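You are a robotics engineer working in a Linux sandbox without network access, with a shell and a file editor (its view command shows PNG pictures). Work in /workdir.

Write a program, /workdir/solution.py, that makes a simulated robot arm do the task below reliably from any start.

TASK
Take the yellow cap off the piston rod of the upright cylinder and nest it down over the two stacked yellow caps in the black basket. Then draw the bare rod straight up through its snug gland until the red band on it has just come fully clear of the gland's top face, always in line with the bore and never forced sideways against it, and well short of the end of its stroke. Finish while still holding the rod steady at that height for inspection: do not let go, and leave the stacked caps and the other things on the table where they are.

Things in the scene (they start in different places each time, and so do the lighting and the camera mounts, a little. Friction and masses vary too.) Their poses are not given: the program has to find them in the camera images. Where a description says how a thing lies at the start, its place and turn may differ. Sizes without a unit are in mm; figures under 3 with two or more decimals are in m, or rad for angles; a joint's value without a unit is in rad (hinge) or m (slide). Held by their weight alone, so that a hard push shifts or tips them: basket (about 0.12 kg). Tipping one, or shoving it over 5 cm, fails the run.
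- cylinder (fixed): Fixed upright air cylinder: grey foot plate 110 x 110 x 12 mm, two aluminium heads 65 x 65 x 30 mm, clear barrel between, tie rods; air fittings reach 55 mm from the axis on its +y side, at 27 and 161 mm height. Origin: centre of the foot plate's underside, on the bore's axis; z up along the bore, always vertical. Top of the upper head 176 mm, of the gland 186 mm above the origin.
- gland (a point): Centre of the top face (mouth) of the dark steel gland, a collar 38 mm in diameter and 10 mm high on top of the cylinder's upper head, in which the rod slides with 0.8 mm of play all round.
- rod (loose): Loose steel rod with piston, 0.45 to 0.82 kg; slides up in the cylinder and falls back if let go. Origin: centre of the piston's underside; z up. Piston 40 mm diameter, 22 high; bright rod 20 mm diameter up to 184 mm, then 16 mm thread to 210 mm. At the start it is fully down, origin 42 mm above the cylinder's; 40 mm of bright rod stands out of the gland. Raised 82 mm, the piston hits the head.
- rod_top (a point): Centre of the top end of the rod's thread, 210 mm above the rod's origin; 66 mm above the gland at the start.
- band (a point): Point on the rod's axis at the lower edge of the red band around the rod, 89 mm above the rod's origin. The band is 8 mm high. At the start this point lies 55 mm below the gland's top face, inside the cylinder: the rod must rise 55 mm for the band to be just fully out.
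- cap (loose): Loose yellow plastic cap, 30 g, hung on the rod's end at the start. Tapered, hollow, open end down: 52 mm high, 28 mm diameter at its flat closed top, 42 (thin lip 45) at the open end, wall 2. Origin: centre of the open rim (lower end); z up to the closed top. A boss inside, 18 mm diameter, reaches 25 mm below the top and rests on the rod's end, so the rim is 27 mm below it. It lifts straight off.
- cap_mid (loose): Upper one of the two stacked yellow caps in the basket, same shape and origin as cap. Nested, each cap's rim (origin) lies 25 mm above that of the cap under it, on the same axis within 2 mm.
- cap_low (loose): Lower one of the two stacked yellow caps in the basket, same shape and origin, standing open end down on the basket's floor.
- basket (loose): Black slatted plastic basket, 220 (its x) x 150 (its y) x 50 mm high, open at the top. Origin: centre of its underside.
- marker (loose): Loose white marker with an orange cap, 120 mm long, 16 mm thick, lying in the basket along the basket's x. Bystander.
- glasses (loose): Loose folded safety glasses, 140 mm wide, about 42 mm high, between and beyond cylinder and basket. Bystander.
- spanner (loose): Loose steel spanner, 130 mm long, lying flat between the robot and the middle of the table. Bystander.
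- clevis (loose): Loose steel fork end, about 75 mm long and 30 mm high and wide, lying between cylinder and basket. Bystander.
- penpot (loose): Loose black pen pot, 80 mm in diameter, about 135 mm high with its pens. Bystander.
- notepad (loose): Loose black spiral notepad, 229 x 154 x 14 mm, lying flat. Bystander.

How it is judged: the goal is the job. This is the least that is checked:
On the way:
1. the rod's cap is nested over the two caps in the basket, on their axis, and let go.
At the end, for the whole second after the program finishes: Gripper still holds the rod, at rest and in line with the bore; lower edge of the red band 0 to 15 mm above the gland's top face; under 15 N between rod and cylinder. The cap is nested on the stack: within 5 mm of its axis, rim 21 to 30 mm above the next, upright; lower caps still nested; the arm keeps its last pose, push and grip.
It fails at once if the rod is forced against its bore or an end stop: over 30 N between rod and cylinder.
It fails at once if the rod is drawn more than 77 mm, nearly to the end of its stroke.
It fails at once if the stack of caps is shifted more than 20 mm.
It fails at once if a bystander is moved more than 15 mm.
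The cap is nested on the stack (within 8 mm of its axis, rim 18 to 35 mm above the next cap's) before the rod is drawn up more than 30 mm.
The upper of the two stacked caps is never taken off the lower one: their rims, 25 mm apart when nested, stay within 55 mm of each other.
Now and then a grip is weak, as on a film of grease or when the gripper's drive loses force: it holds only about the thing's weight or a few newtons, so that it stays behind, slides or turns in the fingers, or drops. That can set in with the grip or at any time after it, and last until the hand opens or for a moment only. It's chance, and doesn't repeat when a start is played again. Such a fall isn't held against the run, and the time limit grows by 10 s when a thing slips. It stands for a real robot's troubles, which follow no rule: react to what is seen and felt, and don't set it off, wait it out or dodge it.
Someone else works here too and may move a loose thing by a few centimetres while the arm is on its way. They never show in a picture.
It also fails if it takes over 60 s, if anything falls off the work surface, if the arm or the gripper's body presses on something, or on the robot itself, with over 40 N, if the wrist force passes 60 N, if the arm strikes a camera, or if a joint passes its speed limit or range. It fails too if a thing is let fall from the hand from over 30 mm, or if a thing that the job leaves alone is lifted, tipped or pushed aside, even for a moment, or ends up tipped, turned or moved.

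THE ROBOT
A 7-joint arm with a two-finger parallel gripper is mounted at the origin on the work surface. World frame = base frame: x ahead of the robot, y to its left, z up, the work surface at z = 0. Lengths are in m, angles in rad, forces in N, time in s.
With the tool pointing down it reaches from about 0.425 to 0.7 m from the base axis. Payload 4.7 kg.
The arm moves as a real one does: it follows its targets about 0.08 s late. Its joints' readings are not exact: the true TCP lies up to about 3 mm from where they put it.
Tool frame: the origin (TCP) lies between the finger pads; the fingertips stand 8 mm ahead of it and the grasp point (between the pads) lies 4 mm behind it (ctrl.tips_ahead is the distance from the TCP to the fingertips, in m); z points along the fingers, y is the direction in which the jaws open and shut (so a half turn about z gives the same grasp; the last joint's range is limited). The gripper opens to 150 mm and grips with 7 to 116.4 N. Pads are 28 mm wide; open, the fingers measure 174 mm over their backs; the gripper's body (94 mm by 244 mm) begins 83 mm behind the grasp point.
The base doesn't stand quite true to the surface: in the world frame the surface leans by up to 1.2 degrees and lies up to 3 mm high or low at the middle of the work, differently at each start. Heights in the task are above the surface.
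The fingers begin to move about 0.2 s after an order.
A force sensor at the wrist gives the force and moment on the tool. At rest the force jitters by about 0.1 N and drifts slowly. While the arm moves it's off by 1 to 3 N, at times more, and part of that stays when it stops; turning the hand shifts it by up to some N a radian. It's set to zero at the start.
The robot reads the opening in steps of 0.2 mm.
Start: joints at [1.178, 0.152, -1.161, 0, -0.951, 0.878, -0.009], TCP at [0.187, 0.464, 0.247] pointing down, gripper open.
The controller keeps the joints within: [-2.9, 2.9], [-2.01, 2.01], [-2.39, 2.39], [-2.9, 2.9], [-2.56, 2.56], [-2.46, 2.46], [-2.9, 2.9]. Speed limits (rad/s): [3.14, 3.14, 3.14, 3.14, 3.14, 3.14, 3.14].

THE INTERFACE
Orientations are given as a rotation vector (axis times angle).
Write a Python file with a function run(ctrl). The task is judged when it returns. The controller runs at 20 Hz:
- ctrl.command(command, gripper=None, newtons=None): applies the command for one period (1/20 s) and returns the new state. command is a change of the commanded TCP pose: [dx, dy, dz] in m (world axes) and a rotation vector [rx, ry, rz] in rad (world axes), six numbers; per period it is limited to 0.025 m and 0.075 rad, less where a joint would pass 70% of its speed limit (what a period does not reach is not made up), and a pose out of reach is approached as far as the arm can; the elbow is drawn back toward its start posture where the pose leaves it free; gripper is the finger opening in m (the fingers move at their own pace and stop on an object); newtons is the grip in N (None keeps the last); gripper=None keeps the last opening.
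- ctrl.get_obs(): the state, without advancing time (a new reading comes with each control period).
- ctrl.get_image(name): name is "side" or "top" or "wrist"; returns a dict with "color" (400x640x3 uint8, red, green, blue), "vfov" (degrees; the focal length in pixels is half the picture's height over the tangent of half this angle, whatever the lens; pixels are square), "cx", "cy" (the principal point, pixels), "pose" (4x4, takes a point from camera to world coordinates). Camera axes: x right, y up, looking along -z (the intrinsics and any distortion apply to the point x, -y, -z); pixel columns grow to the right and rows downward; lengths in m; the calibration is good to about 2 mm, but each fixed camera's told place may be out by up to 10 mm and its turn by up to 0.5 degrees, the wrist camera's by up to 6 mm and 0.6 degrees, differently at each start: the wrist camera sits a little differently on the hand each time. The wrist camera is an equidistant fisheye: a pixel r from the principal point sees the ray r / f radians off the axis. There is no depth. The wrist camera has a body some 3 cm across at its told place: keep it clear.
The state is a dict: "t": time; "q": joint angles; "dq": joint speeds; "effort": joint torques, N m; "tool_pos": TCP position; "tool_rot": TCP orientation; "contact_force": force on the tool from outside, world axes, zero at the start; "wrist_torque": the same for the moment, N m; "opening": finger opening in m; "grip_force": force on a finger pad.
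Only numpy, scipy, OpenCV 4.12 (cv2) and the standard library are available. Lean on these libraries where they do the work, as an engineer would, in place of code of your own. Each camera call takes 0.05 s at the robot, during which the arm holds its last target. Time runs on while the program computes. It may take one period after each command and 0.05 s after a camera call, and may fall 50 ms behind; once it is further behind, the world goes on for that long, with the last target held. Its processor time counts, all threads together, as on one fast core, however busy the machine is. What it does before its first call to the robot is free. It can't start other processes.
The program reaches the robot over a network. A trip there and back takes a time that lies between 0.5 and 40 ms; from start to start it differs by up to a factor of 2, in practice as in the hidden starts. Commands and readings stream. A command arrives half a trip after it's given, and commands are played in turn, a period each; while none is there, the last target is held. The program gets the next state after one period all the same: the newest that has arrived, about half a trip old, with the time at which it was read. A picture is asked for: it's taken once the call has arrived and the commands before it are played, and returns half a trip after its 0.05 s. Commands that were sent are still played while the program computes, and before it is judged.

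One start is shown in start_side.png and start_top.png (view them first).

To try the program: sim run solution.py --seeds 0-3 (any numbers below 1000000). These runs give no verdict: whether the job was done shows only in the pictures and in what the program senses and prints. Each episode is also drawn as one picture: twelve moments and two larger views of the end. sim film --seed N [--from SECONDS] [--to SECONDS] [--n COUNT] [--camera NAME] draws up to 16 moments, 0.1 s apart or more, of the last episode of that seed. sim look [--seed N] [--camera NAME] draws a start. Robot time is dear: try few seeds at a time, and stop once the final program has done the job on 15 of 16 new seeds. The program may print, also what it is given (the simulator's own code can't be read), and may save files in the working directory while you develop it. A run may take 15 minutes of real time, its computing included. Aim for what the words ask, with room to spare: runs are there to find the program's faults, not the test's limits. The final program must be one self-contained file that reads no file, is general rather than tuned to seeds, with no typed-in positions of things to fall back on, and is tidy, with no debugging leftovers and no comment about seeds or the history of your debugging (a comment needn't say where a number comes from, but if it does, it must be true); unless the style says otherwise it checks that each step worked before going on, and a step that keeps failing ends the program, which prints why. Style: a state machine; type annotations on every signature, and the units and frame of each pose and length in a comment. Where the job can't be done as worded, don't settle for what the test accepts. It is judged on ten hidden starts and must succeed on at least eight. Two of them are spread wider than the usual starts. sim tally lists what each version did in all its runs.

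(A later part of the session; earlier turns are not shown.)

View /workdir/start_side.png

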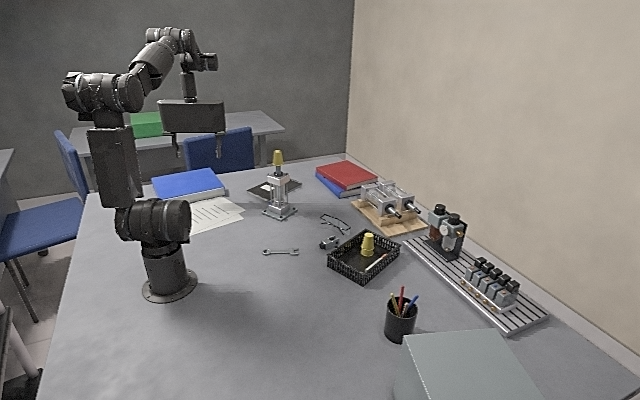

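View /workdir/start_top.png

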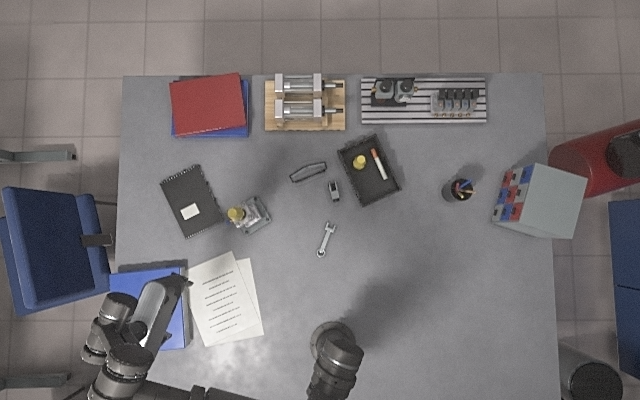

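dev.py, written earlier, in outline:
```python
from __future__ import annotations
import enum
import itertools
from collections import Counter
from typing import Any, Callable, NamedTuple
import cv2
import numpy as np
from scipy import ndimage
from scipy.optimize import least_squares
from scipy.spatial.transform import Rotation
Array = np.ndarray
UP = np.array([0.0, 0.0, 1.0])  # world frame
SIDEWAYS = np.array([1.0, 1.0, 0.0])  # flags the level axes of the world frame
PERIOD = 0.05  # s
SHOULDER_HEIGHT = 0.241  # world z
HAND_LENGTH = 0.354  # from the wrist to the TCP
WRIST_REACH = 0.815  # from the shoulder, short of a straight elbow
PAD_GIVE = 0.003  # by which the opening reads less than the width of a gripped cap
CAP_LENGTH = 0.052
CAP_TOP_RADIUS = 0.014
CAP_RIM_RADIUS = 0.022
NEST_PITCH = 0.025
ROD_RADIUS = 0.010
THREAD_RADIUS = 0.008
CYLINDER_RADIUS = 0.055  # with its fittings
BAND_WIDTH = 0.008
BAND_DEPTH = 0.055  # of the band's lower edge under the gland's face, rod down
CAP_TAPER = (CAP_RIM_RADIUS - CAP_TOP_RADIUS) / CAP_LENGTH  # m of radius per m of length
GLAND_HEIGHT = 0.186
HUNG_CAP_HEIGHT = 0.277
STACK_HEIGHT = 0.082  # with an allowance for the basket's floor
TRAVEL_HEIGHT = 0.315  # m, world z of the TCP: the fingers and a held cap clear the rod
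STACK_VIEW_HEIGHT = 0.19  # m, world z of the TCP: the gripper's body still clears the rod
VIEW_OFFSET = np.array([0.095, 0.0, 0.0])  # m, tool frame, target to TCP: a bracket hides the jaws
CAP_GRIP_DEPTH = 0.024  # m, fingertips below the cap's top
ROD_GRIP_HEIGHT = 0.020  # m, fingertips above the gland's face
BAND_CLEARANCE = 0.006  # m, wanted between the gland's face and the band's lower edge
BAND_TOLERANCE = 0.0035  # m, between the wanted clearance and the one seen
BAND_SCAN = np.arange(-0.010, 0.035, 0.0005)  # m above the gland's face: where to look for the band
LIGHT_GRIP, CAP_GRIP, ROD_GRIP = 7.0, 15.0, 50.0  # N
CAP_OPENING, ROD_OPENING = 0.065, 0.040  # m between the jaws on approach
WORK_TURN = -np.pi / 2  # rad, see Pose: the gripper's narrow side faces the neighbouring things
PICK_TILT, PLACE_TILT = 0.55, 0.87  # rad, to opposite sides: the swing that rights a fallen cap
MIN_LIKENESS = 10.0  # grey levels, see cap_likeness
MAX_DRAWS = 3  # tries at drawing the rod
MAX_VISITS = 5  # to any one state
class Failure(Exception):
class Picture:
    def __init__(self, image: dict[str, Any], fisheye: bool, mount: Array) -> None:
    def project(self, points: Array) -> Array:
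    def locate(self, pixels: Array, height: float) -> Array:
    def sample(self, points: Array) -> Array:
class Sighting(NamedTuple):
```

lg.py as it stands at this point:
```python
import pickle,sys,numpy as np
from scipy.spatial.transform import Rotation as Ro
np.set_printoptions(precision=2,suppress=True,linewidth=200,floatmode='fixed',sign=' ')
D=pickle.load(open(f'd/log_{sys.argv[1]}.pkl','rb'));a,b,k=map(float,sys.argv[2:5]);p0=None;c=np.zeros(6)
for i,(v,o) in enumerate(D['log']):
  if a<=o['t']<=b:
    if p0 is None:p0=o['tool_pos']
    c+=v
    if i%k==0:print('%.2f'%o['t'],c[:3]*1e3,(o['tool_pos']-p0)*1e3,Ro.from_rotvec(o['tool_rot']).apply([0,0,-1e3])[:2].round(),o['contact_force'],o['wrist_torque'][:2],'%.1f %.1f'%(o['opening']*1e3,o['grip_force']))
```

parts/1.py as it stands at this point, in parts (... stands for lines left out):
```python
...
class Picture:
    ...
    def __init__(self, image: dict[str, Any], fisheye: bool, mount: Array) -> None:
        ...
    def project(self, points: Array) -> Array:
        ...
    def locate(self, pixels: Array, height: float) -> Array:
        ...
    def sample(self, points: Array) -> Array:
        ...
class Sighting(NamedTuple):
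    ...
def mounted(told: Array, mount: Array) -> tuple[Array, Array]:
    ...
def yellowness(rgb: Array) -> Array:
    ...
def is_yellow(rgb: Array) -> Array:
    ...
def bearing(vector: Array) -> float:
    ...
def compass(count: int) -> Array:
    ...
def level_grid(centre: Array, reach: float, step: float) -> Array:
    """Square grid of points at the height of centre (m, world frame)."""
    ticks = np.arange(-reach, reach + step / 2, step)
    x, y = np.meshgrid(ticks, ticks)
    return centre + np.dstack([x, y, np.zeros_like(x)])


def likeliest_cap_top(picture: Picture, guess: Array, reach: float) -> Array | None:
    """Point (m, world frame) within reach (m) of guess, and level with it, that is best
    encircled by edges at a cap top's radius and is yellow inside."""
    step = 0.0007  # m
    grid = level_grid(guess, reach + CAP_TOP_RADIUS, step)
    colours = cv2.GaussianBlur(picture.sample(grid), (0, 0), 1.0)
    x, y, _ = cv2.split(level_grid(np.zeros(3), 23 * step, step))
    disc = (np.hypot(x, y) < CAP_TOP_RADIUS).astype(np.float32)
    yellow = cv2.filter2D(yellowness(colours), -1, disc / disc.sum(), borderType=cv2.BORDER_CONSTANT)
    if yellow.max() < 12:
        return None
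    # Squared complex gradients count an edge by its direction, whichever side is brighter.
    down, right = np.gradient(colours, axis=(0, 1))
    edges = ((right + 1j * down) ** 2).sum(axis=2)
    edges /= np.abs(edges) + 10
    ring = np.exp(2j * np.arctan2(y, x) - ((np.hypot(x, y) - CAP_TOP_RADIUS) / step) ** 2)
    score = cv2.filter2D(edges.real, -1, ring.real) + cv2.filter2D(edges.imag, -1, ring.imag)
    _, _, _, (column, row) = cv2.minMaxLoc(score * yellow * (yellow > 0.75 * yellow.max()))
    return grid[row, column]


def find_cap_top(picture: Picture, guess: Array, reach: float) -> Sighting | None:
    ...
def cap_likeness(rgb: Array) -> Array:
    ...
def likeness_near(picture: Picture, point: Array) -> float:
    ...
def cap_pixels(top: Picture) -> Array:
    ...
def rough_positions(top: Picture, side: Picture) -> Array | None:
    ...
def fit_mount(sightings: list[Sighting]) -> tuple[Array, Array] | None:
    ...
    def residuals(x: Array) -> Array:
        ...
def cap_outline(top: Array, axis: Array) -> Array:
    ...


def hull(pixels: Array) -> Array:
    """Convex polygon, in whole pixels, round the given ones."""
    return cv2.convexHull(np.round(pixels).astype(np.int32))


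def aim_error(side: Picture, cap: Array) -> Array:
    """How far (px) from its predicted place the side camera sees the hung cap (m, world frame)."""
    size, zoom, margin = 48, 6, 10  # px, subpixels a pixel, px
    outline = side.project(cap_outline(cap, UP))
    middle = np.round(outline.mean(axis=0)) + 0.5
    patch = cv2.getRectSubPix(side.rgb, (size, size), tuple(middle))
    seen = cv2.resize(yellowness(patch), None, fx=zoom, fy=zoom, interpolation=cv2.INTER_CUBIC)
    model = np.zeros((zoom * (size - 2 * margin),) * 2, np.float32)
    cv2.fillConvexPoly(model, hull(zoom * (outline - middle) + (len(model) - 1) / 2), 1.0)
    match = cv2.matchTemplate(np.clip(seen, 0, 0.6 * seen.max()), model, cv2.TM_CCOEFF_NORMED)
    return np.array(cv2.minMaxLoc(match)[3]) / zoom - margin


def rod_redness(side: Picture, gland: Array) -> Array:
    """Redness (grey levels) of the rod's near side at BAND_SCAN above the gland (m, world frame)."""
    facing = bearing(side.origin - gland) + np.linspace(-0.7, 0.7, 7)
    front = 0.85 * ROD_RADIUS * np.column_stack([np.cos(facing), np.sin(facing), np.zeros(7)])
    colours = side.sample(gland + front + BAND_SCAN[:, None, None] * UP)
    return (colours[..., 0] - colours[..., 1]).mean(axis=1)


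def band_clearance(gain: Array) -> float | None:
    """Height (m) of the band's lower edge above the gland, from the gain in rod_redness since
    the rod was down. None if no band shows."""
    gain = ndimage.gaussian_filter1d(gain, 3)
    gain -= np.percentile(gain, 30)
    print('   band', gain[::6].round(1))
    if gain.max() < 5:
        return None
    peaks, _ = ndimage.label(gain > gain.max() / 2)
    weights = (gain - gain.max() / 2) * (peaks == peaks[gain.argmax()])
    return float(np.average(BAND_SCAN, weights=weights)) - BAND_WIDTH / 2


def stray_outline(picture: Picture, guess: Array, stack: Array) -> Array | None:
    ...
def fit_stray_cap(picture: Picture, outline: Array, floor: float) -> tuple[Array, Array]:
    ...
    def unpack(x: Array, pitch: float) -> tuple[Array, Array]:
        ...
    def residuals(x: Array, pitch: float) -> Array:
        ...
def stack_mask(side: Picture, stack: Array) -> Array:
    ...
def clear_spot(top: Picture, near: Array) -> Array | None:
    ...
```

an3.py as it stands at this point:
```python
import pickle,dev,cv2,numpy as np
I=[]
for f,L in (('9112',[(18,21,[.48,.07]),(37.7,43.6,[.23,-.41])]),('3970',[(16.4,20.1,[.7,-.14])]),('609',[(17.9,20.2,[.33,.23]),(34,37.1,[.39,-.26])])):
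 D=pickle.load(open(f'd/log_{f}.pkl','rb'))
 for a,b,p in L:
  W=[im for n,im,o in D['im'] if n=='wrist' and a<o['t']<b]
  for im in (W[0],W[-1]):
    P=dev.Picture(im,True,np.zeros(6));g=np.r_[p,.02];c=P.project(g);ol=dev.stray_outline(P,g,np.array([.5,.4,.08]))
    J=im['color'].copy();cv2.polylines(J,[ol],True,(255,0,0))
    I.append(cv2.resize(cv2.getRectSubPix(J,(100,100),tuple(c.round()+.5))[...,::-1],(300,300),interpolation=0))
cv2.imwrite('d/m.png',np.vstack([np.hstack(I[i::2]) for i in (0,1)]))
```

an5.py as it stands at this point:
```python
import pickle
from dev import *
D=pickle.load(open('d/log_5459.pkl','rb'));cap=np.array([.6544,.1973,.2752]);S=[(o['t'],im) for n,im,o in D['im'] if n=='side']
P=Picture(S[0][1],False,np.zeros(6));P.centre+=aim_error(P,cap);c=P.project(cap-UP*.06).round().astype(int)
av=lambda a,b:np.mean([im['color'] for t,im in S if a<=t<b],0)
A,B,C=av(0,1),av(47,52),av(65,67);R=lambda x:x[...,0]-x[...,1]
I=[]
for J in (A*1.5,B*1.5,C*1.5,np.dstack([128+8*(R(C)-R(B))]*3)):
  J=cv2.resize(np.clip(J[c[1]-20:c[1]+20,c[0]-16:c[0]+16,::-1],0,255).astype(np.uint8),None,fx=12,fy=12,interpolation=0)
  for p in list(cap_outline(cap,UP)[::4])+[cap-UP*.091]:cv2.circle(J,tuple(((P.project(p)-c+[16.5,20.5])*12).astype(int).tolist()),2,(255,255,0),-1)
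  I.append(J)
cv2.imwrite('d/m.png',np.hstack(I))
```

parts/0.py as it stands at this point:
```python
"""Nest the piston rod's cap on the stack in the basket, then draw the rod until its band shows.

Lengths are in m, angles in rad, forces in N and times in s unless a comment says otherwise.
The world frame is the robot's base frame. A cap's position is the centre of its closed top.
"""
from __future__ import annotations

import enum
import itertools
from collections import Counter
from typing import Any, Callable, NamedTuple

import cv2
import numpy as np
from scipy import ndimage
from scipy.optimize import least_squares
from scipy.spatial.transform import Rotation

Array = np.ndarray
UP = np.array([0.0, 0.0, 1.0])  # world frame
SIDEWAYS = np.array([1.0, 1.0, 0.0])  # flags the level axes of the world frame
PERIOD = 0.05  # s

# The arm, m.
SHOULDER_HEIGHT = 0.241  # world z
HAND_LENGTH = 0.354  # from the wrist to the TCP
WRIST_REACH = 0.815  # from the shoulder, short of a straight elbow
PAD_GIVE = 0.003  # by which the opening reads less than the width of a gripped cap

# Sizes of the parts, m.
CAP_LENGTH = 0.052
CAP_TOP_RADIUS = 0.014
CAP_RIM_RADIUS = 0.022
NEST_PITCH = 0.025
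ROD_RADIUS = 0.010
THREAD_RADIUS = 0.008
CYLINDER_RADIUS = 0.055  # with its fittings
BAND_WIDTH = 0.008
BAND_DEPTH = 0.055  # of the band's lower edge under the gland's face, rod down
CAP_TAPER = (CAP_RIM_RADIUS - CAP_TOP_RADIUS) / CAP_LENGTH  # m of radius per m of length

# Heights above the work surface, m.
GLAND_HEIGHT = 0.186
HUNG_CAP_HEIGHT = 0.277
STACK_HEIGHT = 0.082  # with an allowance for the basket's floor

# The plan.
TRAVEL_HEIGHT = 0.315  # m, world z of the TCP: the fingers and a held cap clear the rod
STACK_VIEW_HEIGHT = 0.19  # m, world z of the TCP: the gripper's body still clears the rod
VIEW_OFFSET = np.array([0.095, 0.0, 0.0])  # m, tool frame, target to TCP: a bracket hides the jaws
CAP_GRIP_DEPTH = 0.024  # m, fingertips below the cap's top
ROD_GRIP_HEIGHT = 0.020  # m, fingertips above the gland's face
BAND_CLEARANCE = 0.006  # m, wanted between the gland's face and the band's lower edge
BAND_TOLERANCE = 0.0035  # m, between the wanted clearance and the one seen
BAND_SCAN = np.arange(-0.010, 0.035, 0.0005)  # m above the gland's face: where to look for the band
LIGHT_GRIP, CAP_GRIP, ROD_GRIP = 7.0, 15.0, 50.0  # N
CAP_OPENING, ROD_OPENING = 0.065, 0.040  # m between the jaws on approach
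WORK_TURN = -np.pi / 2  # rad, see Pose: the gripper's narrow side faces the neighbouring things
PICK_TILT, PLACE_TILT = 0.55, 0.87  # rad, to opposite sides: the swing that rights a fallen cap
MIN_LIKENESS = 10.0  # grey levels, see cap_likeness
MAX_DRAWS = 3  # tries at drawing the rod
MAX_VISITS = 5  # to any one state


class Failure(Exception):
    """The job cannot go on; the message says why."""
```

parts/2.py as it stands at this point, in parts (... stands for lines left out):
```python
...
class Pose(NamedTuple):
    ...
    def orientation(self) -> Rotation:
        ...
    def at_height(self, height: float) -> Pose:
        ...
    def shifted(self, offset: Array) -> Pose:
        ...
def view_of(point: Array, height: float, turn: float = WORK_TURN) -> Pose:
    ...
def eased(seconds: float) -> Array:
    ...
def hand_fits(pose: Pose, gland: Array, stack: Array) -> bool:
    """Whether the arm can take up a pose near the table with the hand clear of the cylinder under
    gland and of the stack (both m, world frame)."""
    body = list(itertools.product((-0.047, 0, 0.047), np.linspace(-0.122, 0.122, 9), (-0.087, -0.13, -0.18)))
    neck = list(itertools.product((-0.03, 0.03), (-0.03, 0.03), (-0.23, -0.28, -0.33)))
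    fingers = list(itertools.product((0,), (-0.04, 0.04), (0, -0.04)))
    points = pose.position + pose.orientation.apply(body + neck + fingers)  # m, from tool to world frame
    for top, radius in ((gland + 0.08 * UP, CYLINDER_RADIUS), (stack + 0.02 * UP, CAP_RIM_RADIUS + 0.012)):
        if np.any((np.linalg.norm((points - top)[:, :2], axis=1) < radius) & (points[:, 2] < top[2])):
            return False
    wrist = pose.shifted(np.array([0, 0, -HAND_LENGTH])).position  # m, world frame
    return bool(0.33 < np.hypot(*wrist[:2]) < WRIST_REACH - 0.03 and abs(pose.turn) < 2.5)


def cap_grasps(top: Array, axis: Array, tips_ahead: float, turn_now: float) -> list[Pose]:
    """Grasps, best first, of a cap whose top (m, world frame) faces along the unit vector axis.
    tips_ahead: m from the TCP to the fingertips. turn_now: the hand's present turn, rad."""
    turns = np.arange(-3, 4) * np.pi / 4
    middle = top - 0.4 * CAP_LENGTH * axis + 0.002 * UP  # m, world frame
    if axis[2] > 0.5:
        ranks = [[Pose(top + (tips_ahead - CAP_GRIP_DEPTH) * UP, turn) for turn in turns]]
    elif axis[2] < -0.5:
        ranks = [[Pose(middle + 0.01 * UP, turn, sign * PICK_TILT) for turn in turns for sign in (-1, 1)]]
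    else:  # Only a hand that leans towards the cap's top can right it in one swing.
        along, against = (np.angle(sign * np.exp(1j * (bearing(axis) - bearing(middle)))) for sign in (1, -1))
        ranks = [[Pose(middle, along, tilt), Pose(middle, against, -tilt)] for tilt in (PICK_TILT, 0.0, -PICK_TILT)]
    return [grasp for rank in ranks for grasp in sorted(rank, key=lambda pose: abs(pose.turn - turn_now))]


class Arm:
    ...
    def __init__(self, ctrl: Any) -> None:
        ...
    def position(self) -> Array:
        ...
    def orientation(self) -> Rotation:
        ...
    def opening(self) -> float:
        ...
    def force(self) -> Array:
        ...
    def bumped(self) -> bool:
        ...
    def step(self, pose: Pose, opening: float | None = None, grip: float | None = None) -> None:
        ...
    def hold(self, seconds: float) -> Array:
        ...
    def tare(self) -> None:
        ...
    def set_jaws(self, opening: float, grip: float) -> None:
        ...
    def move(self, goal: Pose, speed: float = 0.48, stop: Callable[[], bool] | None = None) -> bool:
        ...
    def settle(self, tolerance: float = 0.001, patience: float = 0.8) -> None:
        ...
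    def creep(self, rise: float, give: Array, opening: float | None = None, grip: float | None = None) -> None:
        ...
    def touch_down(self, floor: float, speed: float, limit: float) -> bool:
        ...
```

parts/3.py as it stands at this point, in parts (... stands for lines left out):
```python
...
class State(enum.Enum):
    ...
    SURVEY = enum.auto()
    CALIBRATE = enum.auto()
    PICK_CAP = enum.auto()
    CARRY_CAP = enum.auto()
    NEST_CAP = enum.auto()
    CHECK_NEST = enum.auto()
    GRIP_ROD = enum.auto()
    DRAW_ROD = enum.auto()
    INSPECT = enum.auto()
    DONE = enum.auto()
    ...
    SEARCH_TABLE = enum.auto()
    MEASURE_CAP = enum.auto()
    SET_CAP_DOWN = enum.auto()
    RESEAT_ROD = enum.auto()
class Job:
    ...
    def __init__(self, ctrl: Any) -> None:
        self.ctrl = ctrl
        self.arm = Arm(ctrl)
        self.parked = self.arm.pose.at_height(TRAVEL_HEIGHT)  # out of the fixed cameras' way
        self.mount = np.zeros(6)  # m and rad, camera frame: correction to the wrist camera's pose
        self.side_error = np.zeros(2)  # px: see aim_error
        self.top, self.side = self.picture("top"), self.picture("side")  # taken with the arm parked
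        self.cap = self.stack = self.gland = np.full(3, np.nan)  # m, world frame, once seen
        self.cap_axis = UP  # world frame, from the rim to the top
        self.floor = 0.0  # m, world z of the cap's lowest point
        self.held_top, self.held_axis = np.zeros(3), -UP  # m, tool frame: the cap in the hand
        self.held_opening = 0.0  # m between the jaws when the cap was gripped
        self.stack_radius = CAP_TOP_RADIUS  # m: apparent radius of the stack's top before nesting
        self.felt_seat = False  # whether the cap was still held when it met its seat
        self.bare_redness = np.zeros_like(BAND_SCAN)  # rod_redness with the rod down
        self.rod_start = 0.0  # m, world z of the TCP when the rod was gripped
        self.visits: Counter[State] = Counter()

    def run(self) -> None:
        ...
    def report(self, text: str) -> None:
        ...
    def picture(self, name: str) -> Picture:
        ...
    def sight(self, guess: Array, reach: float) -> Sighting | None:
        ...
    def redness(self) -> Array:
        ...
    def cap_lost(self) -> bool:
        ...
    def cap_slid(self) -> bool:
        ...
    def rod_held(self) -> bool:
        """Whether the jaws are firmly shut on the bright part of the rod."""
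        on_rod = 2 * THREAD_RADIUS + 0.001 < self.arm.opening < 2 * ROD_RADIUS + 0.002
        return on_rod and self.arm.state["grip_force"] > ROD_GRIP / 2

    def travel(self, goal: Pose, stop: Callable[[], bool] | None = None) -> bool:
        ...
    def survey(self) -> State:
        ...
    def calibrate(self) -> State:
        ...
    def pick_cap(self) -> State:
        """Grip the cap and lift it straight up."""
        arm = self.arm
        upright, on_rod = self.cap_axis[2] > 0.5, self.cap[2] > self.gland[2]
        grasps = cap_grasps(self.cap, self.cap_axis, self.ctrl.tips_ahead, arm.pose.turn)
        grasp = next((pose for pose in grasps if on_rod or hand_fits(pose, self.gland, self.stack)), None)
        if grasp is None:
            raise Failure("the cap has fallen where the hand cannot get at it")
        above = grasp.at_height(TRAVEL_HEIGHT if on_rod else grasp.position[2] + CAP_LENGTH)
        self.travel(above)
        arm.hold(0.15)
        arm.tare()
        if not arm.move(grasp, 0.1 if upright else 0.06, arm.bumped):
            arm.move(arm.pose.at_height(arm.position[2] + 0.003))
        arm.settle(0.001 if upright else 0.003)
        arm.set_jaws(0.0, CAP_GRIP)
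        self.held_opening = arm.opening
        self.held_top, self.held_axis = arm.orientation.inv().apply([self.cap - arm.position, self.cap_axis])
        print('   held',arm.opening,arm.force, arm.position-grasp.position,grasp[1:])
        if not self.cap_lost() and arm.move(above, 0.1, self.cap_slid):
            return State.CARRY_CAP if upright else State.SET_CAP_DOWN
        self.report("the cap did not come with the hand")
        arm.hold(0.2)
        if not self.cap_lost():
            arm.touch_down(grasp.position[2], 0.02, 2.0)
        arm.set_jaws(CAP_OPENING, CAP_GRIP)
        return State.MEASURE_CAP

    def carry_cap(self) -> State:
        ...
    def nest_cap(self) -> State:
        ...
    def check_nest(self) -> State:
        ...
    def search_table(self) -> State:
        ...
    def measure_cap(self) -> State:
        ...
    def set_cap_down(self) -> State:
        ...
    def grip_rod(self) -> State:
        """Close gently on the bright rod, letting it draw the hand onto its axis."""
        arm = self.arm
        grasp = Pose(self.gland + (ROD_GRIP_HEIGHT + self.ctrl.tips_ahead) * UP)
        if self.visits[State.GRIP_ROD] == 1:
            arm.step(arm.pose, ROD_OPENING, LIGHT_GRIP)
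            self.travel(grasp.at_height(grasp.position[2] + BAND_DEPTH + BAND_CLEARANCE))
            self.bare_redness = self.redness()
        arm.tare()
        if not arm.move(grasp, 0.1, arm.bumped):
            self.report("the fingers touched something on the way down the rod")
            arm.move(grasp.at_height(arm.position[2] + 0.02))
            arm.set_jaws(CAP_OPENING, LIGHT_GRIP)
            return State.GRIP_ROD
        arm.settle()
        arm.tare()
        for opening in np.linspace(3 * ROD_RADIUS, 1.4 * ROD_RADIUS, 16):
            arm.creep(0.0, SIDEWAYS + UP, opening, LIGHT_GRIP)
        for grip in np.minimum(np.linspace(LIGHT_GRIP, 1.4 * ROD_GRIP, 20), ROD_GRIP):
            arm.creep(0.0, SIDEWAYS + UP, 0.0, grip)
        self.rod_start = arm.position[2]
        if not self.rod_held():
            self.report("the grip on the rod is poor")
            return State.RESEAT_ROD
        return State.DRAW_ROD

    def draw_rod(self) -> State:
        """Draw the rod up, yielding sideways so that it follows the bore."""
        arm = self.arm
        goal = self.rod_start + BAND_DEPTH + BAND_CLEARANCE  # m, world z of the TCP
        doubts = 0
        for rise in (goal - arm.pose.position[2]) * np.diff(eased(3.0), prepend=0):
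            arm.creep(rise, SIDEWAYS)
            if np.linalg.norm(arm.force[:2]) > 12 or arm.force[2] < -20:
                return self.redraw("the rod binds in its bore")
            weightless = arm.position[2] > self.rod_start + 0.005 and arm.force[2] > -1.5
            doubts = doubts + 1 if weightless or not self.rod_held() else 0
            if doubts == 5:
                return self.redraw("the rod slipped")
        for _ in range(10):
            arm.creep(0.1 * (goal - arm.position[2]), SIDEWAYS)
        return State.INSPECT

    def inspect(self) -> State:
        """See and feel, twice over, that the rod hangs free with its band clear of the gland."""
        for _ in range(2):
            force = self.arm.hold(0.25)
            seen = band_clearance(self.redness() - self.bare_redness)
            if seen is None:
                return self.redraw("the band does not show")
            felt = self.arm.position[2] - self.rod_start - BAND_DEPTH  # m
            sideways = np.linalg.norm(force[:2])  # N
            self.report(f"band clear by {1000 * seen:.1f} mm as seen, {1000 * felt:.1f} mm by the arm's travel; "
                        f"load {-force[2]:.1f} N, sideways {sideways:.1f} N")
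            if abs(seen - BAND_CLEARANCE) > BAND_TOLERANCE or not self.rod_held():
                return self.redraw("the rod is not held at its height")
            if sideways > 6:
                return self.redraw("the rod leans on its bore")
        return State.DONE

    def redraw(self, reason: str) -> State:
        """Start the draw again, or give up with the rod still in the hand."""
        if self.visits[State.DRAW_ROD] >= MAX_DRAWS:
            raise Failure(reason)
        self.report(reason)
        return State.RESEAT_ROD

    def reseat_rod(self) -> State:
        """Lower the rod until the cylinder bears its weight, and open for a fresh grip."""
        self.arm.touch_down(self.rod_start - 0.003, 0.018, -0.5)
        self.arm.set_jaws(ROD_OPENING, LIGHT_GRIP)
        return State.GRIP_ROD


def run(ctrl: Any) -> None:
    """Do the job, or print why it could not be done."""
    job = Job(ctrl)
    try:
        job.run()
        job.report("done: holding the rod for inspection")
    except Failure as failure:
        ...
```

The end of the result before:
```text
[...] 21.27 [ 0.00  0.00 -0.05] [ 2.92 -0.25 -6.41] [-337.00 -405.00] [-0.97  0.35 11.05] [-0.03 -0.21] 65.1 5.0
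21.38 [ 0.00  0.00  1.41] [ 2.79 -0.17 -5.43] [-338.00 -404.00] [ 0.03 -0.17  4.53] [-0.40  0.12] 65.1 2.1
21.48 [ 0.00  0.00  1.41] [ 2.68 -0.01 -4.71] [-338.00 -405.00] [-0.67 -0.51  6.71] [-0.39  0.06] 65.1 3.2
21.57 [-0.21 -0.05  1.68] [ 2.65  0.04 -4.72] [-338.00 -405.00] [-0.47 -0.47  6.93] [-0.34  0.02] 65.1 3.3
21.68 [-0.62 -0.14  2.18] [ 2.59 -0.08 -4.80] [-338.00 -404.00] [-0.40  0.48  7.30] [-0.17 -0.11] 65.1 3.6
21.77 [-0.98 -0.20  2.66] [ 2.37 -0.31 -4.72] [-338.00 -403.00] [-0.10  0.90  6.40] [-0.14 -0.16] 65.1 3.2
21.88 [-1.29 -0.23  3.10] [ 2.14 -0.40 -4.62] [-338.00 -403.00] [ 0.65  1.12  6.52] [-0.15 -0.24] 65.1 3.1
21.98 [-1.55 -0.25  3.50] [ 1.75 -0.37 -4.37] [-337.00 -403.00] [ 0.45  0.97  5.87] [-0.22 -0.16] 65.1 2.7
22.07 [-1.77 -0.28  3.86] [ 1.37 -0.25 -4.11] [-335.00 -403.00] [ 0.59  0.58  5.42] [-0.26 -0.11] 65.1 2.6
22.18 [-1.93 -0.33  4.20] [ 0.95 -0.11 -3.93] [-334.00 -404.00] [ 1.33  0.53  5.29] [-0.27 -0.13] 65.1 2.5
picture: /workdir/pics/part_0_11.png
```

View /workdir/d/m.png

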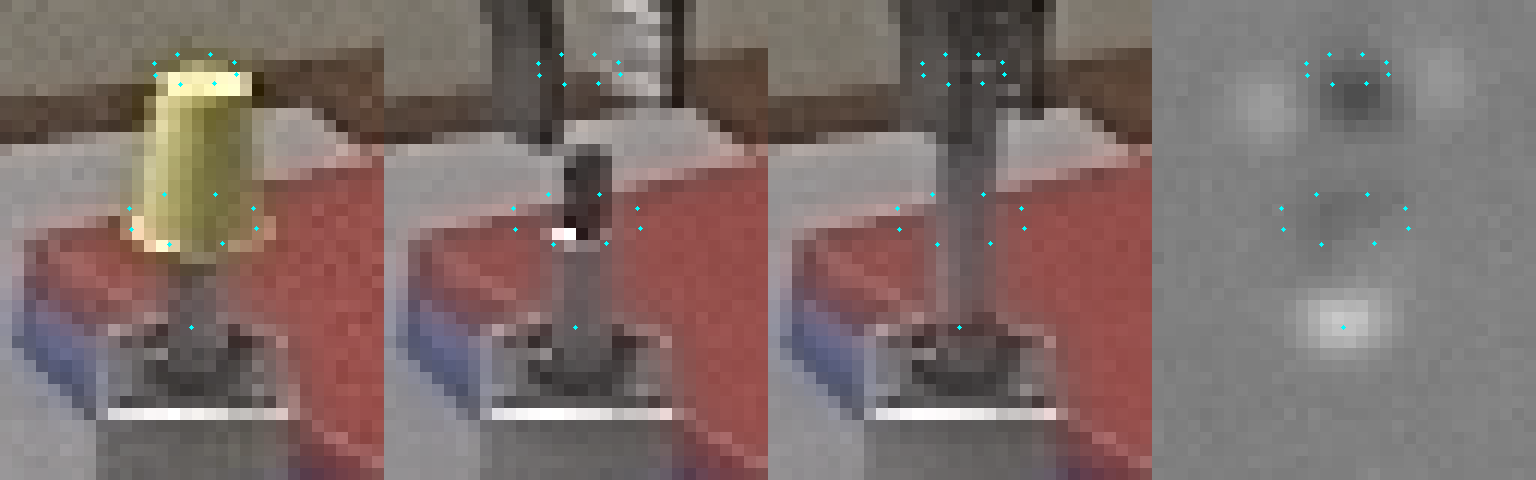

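```bash
cd /workdir; python3 - <<'E'
s=open('parts/1.py').read()
i=s.index('def aim_error');j=s.index('def rod_redness')
s=s[:i]+'''def aim_error(side: Picture, cap: Array) -> Array:
    """How far (px) from its predicted place the side camera sees the hung cap (m, world frame).
    Colour finds the cap; it bleeds between pixels, so edges in brightness then place it."""
    size, zoom, margin = 52, 6, 10  # px, subpixels a pixel, px
    outline = side.project(cap_outline(cap, UP))
    middle = np.round(outline.mean(axis=0)) + 0.5
    patch = cv2.resize(cv2.getRectSubPix(side.rgb, (size, size), tuple(middle)).astype(np.float32),
                       None, fx=zoom, fy=zoom, interpolation=cv2.INTER_CUBIC)
    model = np.zeros((zoom * (size - 2 * margin),) * 2, np.float32)
    cv2.fillConvexPoly(model, hull(zoom * (outline - middle) + (len(model) - 1) / 2), 1.0)
    by_colour = cv2.matchTemplate(patch[..., 1] - patch[..., 2], model, cv2.TM_CCOEFF_NORMED)
    seen = edge_field(patch, 30)
    wanted = edge_field(cv2.GaussianBlur(model, (0, 0), 3)[..., None], 1)
    by_edges = sum(cv2.matchTemplate(part(seen), part(wanted), cv2.TM_CCORR) for part in (np.real, np.imag))
    return np.array(cv2.minMaxLoc(by_edges * np.maximum(by_colour, 0) ** 2)[3]) / zoom - margin


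'''+s[j:]
a=s.index('    # Squared complex');b=s.index('    ring =')
s=s[:a]+'    edges = edge_field(colours, 10)\n'+s[b:]
s=s.replace('''def likeliest_cap_top''','''def edge_field(colours: Array, softness: float) -> Array:
    """Squared complex gradients, which count an edge by its direction whichever side is brighter.
    They saturate above softness (grey levels a pixel, squared)."""
    down, right = np.gradient(colours, axis=(0, 1))
    edges = ((right + 1j * down) ** 2).sum(axis=2)
    return edges / (np.abs(edges) + softness)


def likeliest_cap_top''')
open('parts/1.py','w').write(s)
E
cat parts/?.py wrap.py > dev.py; cat > an6.py <<'E'
import pickle
from dev import *
for f,cap in (('5458',[512.8,-282.8,277.2]),('6859',[617.4,263.8,279.2]),('8156',[461.4,-113.3,277.5]),('4471',[462.7,131.7,278.5]),('5459',[654.4,197.3,275.2]),('6580',[607.8,-118.9,276.6])):
  D=pickle.load(open(f'd/log_{f}.pkl','rb'));cap=np.array(cap)/1e3;S=[(o['t'],Picture(im,False,np.zeros(6))) for n,im,o in D['im'] if n=='side']
  e=aim_error(S[0][1],cap)
  for t,P in S:P.centre+=e
  r=lambda L:np.mean([rod_redness(P,cap-UP*.091) for t,P in L],0)
  B=S[1:2] if f=='6580' else [x for x in S if 47<x[0]<52] if f=='5459' else S[1:5]
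  print(f,e,band_clearance(r(S[-2:])-r(B)))
I=[]
for f,a,b in (('609',17.6,20),('609',27.6,30),('8603',15.6,18.2),('8603',47.7,50)):
  D=pickle.load(open(f'd/log_{f}.pkl','rb'));I.append(cv2.resize([im for n,im,o in D['im'] if n=='wrist' and a<o['t']<b][-1]['color'][:180,230:430,::-1],None,fx=2,fy=2))
cv2.imwrite('d/m.png',np.hstack(I))
E
python3 an6.py | grep -v band
```

View /workdir/d/m.png

```text
 -0.8 -0.8]
5458 [1.5        2.83333333] 0.007260843397238167
 -3.1 -3.2]
6859 [-0.5         0.66666667] 0.004145709843891432
 -1.5 -1.4]
8156 [-0.66666667 -0.16666667] 0.006056308926938198
 -2.2 -2.3]
4471 [ 1.16666667 -2.33333333] 0.005645959637166315
 -1.4 -1.6]
5459 [-1.16666667 -2.83333333] 0.005536272385518667
 -0.2 -0.2]
6580 [1.83333333 3.        ] -0.0011091709804038545
```

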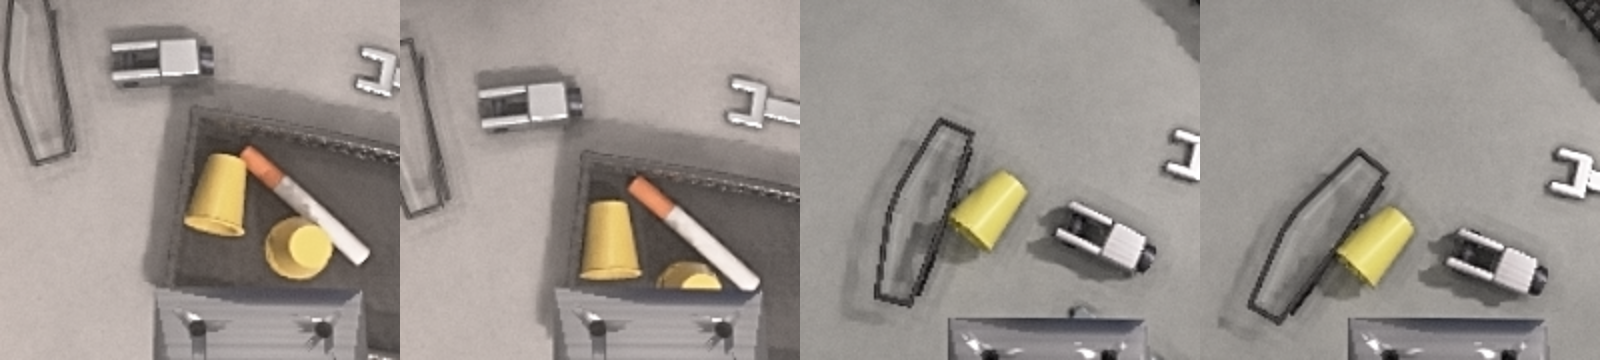

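```bash
cd /workdir; sed -i 's/5459/6580/; s/.6544,.1973,.2752/.6078,-.1189,.2766/; s/av(47,52),av(65,67)/av(11,13),av(30,33)/; s/\*1\.5/*2/g' an5.py; python3 an5.py; python3 an6.py | tail -3
```

View /workdir/d/m.png

```text
   band [ 3.8  5.6  8.8 11.9 13.8 13.5 10.9  7.2  4.   1.5  0.1 -0.2  0.  -0.1
 -0.2 -0.2]
6580 [1.83333333 3.        ] -0.0011091709804038545
```

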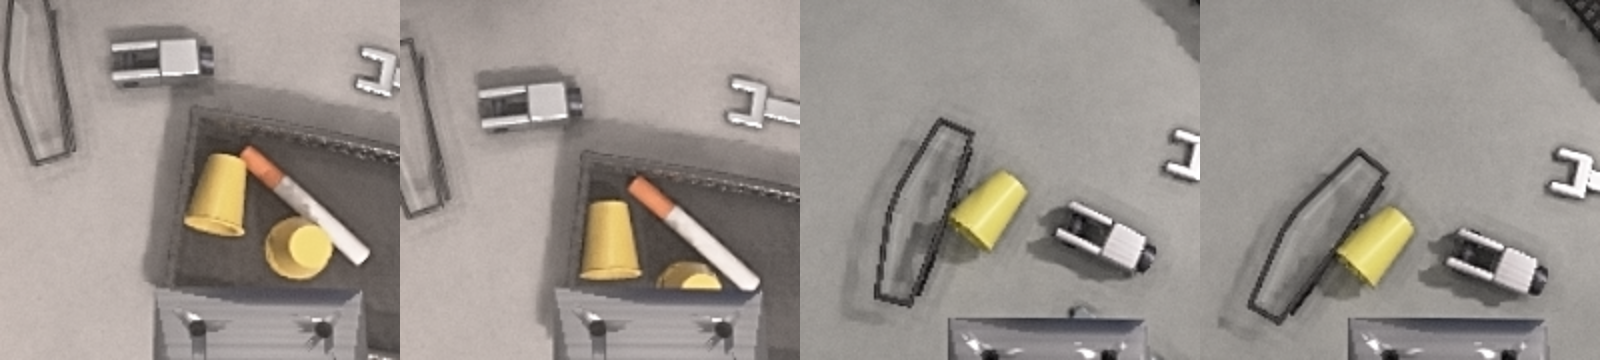

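```bash
cd /workdir; python3 an5.py; for l in "5458 31 36" "4471 24.5 29" "8156 33.5 38" "5459 62 66"; do python3 lg.py $l 8 | awk '{printf "%s ",$(NF-1)}'; echo; done
```

View /workdir/d/m.png

```text
19.1 18.9 18.9 18.9 18.9 18.9 18.9 18.9 18.9 18.9 18.9 18.9 
19.3 19.1 19.1 19.1 19.1 19.1 19.1 19.1 19.1 19.1 19.1 
18.9 18.9 18.9 18.9 18.9 18.9 18.9 18.9 18.9 18.9 
19.1 19.1 19.1 19.1 19.1 19.1 19.1 19.1 19.1 19.1
```

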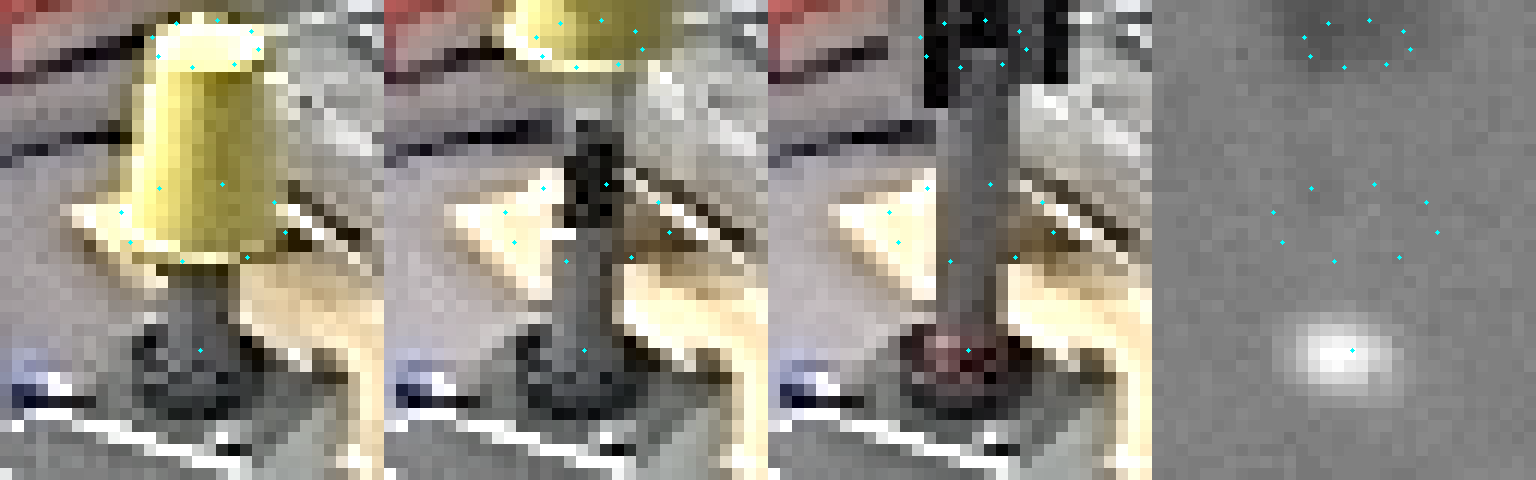

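```bash
cd /workdir; python3 - <<'E'
def sub(s,a,b):
    assert s.count(a)==1,(s.count(a),a); return s.replace(a,b)
def cut(s,a,b,n):
    i=s.index(a);j=s.index(b,i);return s[:i]+n+s[j:]
s=open('parts/0.py').read()
s=sub(s,'BAND_CLEARANCE = 0.006','BAND_CLEARANCE = 0.007')
s=sub(s,'BAND_TOLERANCE = 0.0035  # m, between the wanted clearance and the one seen','BAND_SEEN_MIN, BAND_SEEN_MAX = 0.0035, 0.0125  # m, clearances that the side camera must confirm')
s=sub(s,'CAP_OPENING, ROD_OPENING = 0.065, 0.040','CAP_OPENING, LYING_CAP_OPENING, ROD_OPENING = 0.065, 0.046, 0.040')
s=sub(s,'MAX_DRAWS =','LAST_REGRIP = 47.0  # s, after which a small slip is made up without a fresh grip\nMAX_DRAWS =')
open('parts/0.py','w').write(s)
s=open('parts/2.py').read()
s=sub(s,'''turn_now: float) -> list[Pose]:
    """Grasps, best first, of a cap whose top (m, world frame) faces along the unit vector axis.
    tips_ahead: m from the TCP to the fingertips. turn_now: the hand's present turn, rad."""''','''turn_now: float) -> list[list[Pose]]:
    """Ways to grasp a cap whose top (m, world frame) faces along the unit vector axis, best first,
    each as a list of equivalent poses. tips_ahead: m from the TCP to the fingertips.
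    turn_now: the hand's present turn, rad."""''')
s=sub(s,'[grasp for rank in ranks for grasp in sorted(rank, key=lambda pose: abs(pose.turn - turn_now))]','[sorted(way, key=lambda pose: abs(pose.turn - turn_now)) for way in ways]').replace('ranks =','ways =').replace('0.4 * CAP_LENGTH','0.35 * CAP_LENGTH')
s=sub(s,'(-0.04, 0.04), (0, -0.04)','(-0.035, 0.035), (0, -0.04)')
open('parts/2.py','w').write(s)
s=open('parts/3.py').read()
s=cut(s,'        grasps = cap_grasps','        arm.settle(0.001 if','''        ways = [[pose for pose in way if on_rod or hand_fits(pose, self.gland, self.stack)]
                for way in cap_grasps(self.cap, self.cap_axis, self.ctrl.tips_ahead, arm.pose.turn)]
        grasps = [way[0] for way in ways if way][self.blocked_ways:]
        if not grasps:
            raise Failure("the hand cannot get at the cap")
        grasp = grasps[0]
        above = grasp.at_height(TRAVEL_HEIGHT if on_rod else grasp.position[2] + CAP_LENGTH)
        opening = CAP_OPENING if abs(self.cap_axis[2]) > 0.5 else LYING_CAP_OPENING
        arm.step(arm.pose, opening, CAP_GRIP)
        self.travel(above)
        arm.hold(0.15)
        arm.tare()
        if not arm.move(grasp, 0.1 if upright else 0.05, arm.bumped):
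            if arm.position[2] > grasp.position[2] + 0.010:
                self.report("the fingers met something on the way down to the cap")
                self.blocked_ways += not upright
                arm.move(above, 0.1)
                return State.MEASURE_CAP
            arm.move(arm.pose.at_height(arm.position[2] + 0.002))
        self.blocked_ways = 0
''')
s=sub(s,'arm.move(above, 0.1, self.cap_slid)','arm.move(above, 0.1, self.cap_slid if upright else self.cap_lost)')
s=sub(s,'''0.02, 2.0)
        arm.set_jaws(CAP_OPENING''','''0.02, 2.0)
        arm.set_jaws(opening''')
s=sub(s,'        self.held_top, self.held_axis = np.zeros','        self.blocked_ways = 0  # ways of grasping the cap in which the fingers met an obstacle\n        self.held_top, self.held_axis = np.zeros')
s=sub(s,'''        self.visits: Counter''','''        self.rod_goal = 0.0  # m, world z of the TCP at which the band should be clear
        self.visits: Counter''')
s=sub(s,'''        self.rod_start = arm.position[2]
''','''        self.rod_start = arm.position[2]
        self.rod_goal = self.rod_start + BAND_DEPTH + BAND_CLEARANCE
''')
s=cut(s,'        goal = self.rod_start','            arm.creep(rise','''        lift = self.rod_goal - arm.pose.position[2]  # m
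        doubts = 0
        for rise in lift * np.diff(eased(0.5 + abs(lift) / 0.025), prepend=0):
''').replace('(goal - arm.position[2])','(self.rod_goal - arm.position[2])')
s=cut(s,'    def inspect','    def reseat_rod','''    def inspect(self) -> State:
        """See and feel that the rod hangs free and steady, with its band clear of the gland."""
        arm = self.arm
        first = band_clearance(self.redness() - self.bare_redness)  # m
        force = arm.hold(0.4)
        seen = band_clearance(self.redness() - self.bare_redness)  # m
        if first is None or seen is None:
            return self.redraw("the band does not show")
        travelled = arm.position[2] - self.rod_start - BAND_DEPTH  # m
        sideways = np.linalg.norm(force[:2])  # N
        self.report(f"band clear by {1000 * seen:.1f} mm as seen, {1000 * travelled:.1f} mm by the arm's travel; "
                    f"load {-force[2]:.1f} N, sideways {sideways:.1f} N")
        if seen < first - 0.0015 or not self.rod_held():
            return self.redraw("the rod is sliding")
        if sideways > 6:
            return self.redraw("the rod leans on its bore")
        if BAND_SEEN_MIN < seen < BAND_SEEN_MAX:
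            return State.DONE
        regrip_spent = self.visits[State.INSPECT] > 1 or arm.state["t"] > LAST_REGRIP
        if regrip_spent and travelled - seen < 0.010:
            self.report("making up the difference in the same grip")
            self.rod_goal += BAND_CLEARANCE - seen
            return State.DRAW_ROD
        return self.redraw("the rod is not at its height")

    def redraw(self, reason: str) -> State:
        """Start the draw again, or give up with the rod still in the hand."""
        if self.visits[State.RESEAT_ROD] >= MAX_REGRIPS:
            raise Failure(reason)
        self.report(reason)
        return State.RESEAT_ROD

''')
s=sub(s,'''        if not self.rod_held():
            self.report("the grip on the rod is poor")
            return State.RESEAT_ROD
        return State.DRAW_ROD''','''        return State.DRAW_ROD if self.rod_held() else self.redraw("the grip on the rod is poor")''')
s=sub(s,'> ROD_GRIP / 2','> 0.9 * ROD_GRIP')
open('parts/3.py','w').write(s)
E
sed -i 's/^MAX_DRAWS.*/MAX_REGRIPS = 3  # of the rod/' parts/0.py; sed -i 's/if gain.max() < 5:/if gain.max() < 3.5:/' parts/1.py
(cat parts/?.py wrap.py fault.py; cat <<'E'
DELAY=0.3
_rp=rough_positions
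def rough_positions(t,s):
    r=_rp(t,s); r[1]+=[0.01,0.045*(1 if r[0][1]>0 else -1),0]; return r
E
) > dev.py; sim run dev.py --seeds 20-21 | grep -v disc;  (cat parts/?.py wrap.py fault.py; echo DELAY=3.6) > dev2.py; sim run dev2.py --seeds 22-23 | grep -v disc
```

```text
seed 20: ran (43.82 s)
  peaks (forces smoothed over 0.04 s; joint_speed as a share of its limit): {'wrist_N': 7.48, 'joint_speed': 0.51}
  printed:
      0.0 s  SURVEY
      0.0 s  CALIBRATE
       calib [  -0.6    0.1   -0.6   -0.2    0.3    0.5  543.7 -340.8  278. ] [-0.2  0.  -0.2 -0.   0.1  0.1  0.3  0.2  0.3 -0.5 -0.2  0.3 -0.2]
       side [1.5    0.1667]
      9.9 s  PICK_CAP
       held 0.033285999999999996 [-0.2734 -0.3894 -0.65  ] [0.0001 0.0009 0.0013] (np.float64(-1.5707963267948966), 0.0)
     13.6 s  the cap did not come with the hand
     14.3 s  MEASURE_CAP
       stray [28, 65, 93, 111, 99, 99]
        [ 0.5419 -0.3403  0.278 ] [0. 0. 1.]
     15.2 s  PICK_CAP
       held 0.033846999999999995 [ 0.0865 -0.2009 -0.0551] [-0.0001  0.001   0.0012] (np.float64(-1.5707963267948966), 0.0)
     19.1 s  CARRY_CAP
       stack [0.3874 0.2038 0.082 ] 0.059834036251413
       stack [0.3872 0.2034 0.082 ] 0.00047691922115397986
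     24.0 s  NEST_CAP
       iou 290 301
       proud -0.004442011950490626 0.028752749999999994 [-0.1399  0.1891  7.9115]
     28.5 s  CHECK_NEST
     30.2 s  cap nested, 1.6 mm from where the stack's axis was
     30.2 s  GRIP_ROD
     37.9 s  DRAW_ROD
     41.4 s  INSPECT
       band [-1.5 -0.9  1.4  6.8 15.7 26.3 34.7 36.9 31.8 22.  11.8  4.4  0.4 -1.4 -1.8 -1.6]
       band [-1.5 -0.9  1.5  6.9 15.6 25.7 33.7 35.5 30.3 20.6 10.7  3.8  0.1 -1.6 -1.7 -1.4]
     42.2 s  band clear by 6.3 mm as seen, 7.4 mm by the arm's travel; load 5.6 N, sideways 0.3 N
     42.2 s  done: holding the rod for inspection
    log 1078
seed 21: ran (38.73 s, 0.06 s of it while the program computed)
  peaks (forces smoothed over 0.04 s; joint_speed as a share of its limit): {'wrist_N': 10.2, 'joint_speed': 0.5}
  printed:
      0.0 s  SURVEY
      0.0 s  CALIBRATE
       calib [ -1.4  -2.1   0.8  -1.    0.7   1.  599.  174.8 274.7] [-0.5 -0.7  0.3 -0.2  0.1  0.2 -0.6  0.4  1.  -1.3 -0.6  1.  -0.4]
       side [0.1667 2.    ]
      8.3 s  PICK_CAP
       held 0.032912 [ 0.3744 -1.0144  0.4002] [-0.0009 -0.0011 -0.0004] (np.float64(-1.5707963267948966), 0.0)
     11.9 s  the cap did not come with the hand
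     12.9 s  MEASURE_CAP
       stray [11, 43, 128, 85, 129, 80]
        [0.5993 0.1745 0.2747] [0. 0. 1.]
     13.8 s  PICK_CAP
       held 0.032912 [ 0.107  -0.3228 -0.5995] [-0.001  -0.0009 -0.0005] (np.float64(-1.5707963267948966), 0.0)
     17.8 s  CARRY_CAP
       stack [ 0.4431 -0.2344  0.082 ] 0.05904222017106084
       stack [ 0.4436 -0.2332  0.082 ] 0.0013283435627864644
     20.6 s  NEST_CAP
       iou 355 393
       proud 0.0042779358618127705 0.025714 [-1.3175  1.0442  9.9051]
     24.8 s  CHECK_NEST
     26.4 s  cap nested, 0.6 mm from where the stack's axis was
     26.4 s  GRIP_ROD
     32.7 s  DRAW_ROD
     36.2 s  INSPECT
       band [-1.  -0.6  0.7  2.8  5.3  7.5  8.9  9.   8.   6.1  3.8  1.7  0.2 -0.8 -1.4 -1.7]
       band [-0.8 -0.4  0.6  2.6  5.1  7.5  8.8  9.   8.1  6.   3.5  1.5  0.1 -0.9 -1.5 -1.7]
     37.0 s  band clear by 6.0 mm as seen, 7.3 mm by the arm's travel; load 4.5 N, sideways 0.2 N
     37.0 s  done: holding the rod for inspection
    log 4569
seed 20 drawn, picture: /workdir/pics/film_17_20.png
seed 21 drawn, picture: /workdir/pics/film_17_21.png
2 run
seed 22: ran (34.13 s, 0.05 s of it while the program computed)
  peaks (forces smoothed over 0.04 s; joint_speed as a share of its limit): {'wrist_N': 35.68, 'joint_speed': 0.51}
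  printed:
      0.0 s  SURVEY
      0.0 s  CALIBRATE
       calib [ -1.    2.   -0.1   1.3   0.6   0.4 620.7 -47.5 277.7] [-0.3  0.7 -0.   0.3  0.1  0.1  0.2  1.   0.1 -1.   0.9  0.1 -0.9]
       side [ 0.6667 -0.3333]
      9.0 s  PICK_CAP
       held 0.031603 [-0.0007  0.5578  0.1731] [-0.0012  0.0006 -0.0004] (np.float64(-1.5707963267948966), 0.0)
     12.6 s  CARRY_CAP
       stack [0.5064 0.2014 0.082 ] 0.005341644613356305
     14.9 s  NEST_CAP
     16.4 s  the cap fell on the way
     16.4 s  CHECK_NEST
     18.2 s  the cap is not seated on the stack
     18.2 s  SEARCH_TABLE
     20.2 s  MEASURE_CAP
       stray [55, 46, 34, 10, 10, 30]
        [0.4431 0.2309 0.0138] [-0.5181  0.8415 -0.1532]
     21.7 s  PICK_CAP
     24.9 s  the fingers met something on the way down to the cap
     25.6 s  MEASURE_CAP
       stray [50, 46, 35, 13, 69, 26]
        [0.4487 0.2325 0.0138] [-0.4968  0.8542 -0.1532]
     27.4 s  PICK_CAP
     30.4 s  the fingers met something on the way down to the cap
     30.8 s  MEASURE_CAP
       stray [51, 45, 37, 12, 12, 27]
        [0.4485 0.2325 0.0138] [-0.5073  0.848  -0.1532]
     32.6 s  PICK_CAP
     32.6 s  stopped: the hand cannot get at the cap
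    log 7040
seed 23: ran (28.74 s)
  peaks (forces smoothed over 0.04 s; joint_speed as a share of its limit): {'wrist_N': 7.96, 'joint_speed': 0.51}
  printed:
      0.0 s  SURVEY
      0.0 s  CALIBRATE
       calib [ -2.    1.5   0.1   0.9   1.2   0.5 627.5 142.3 277.4] [-0.7  0.5  0.   0.2  0.2  0.1  0.1  0.1  0.3 -0.4 -0.3  0.3 -0. ]
       side [-1.6667  1.1667]
      8.4 s  PICK_CAP
       held 0.032912 [ 0.2571 -1.2222  0.085 ] [-0.0007 -0.      0.0005] (np.float64(-1.5707963267948966), 0.0)
     12.1 s  CARRY_CAP
       stack [ 0.5446 -0.2216  0.082 ] 0.0086557895329606
     14.1 s  NEST_CAP
     15.5 s  the cap fell on the way
     15.5 s  CHECK_NEST
     16.7 s  cap nested, 0.6 mm from where the stack's axis was
     16.7 s  GRIP_ROD
     22.7 s  DRAW_ROD
     26.3 s  INSPECT
       band [-1.5 -0.6  1.5  4.9  8.9 12.8 15.4 15.9 14.  10.5  6.4  2.5 -0.4 -2.1 -3.5 -4.3]
       band [-1.4 -0.3  2.   5.5  9.8 13.8 16.5 16.8 14.6 10.8  6.3  2.4 -0.4 -2.1 -3.5 -4.6]
     27.1 s  band clear by 5.8 mm as seen, 7.4 mm by the arm's travel; load 6.9 N, sideways 0.5 N
     27.1 s  done: holding the rod for inspection
    log 2148
seed 22 drawn, picture: /workdir/pics/film_19_22.png
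seed 23 drawn, picture: /workdir/pics/film_19_23.png
2 run
```

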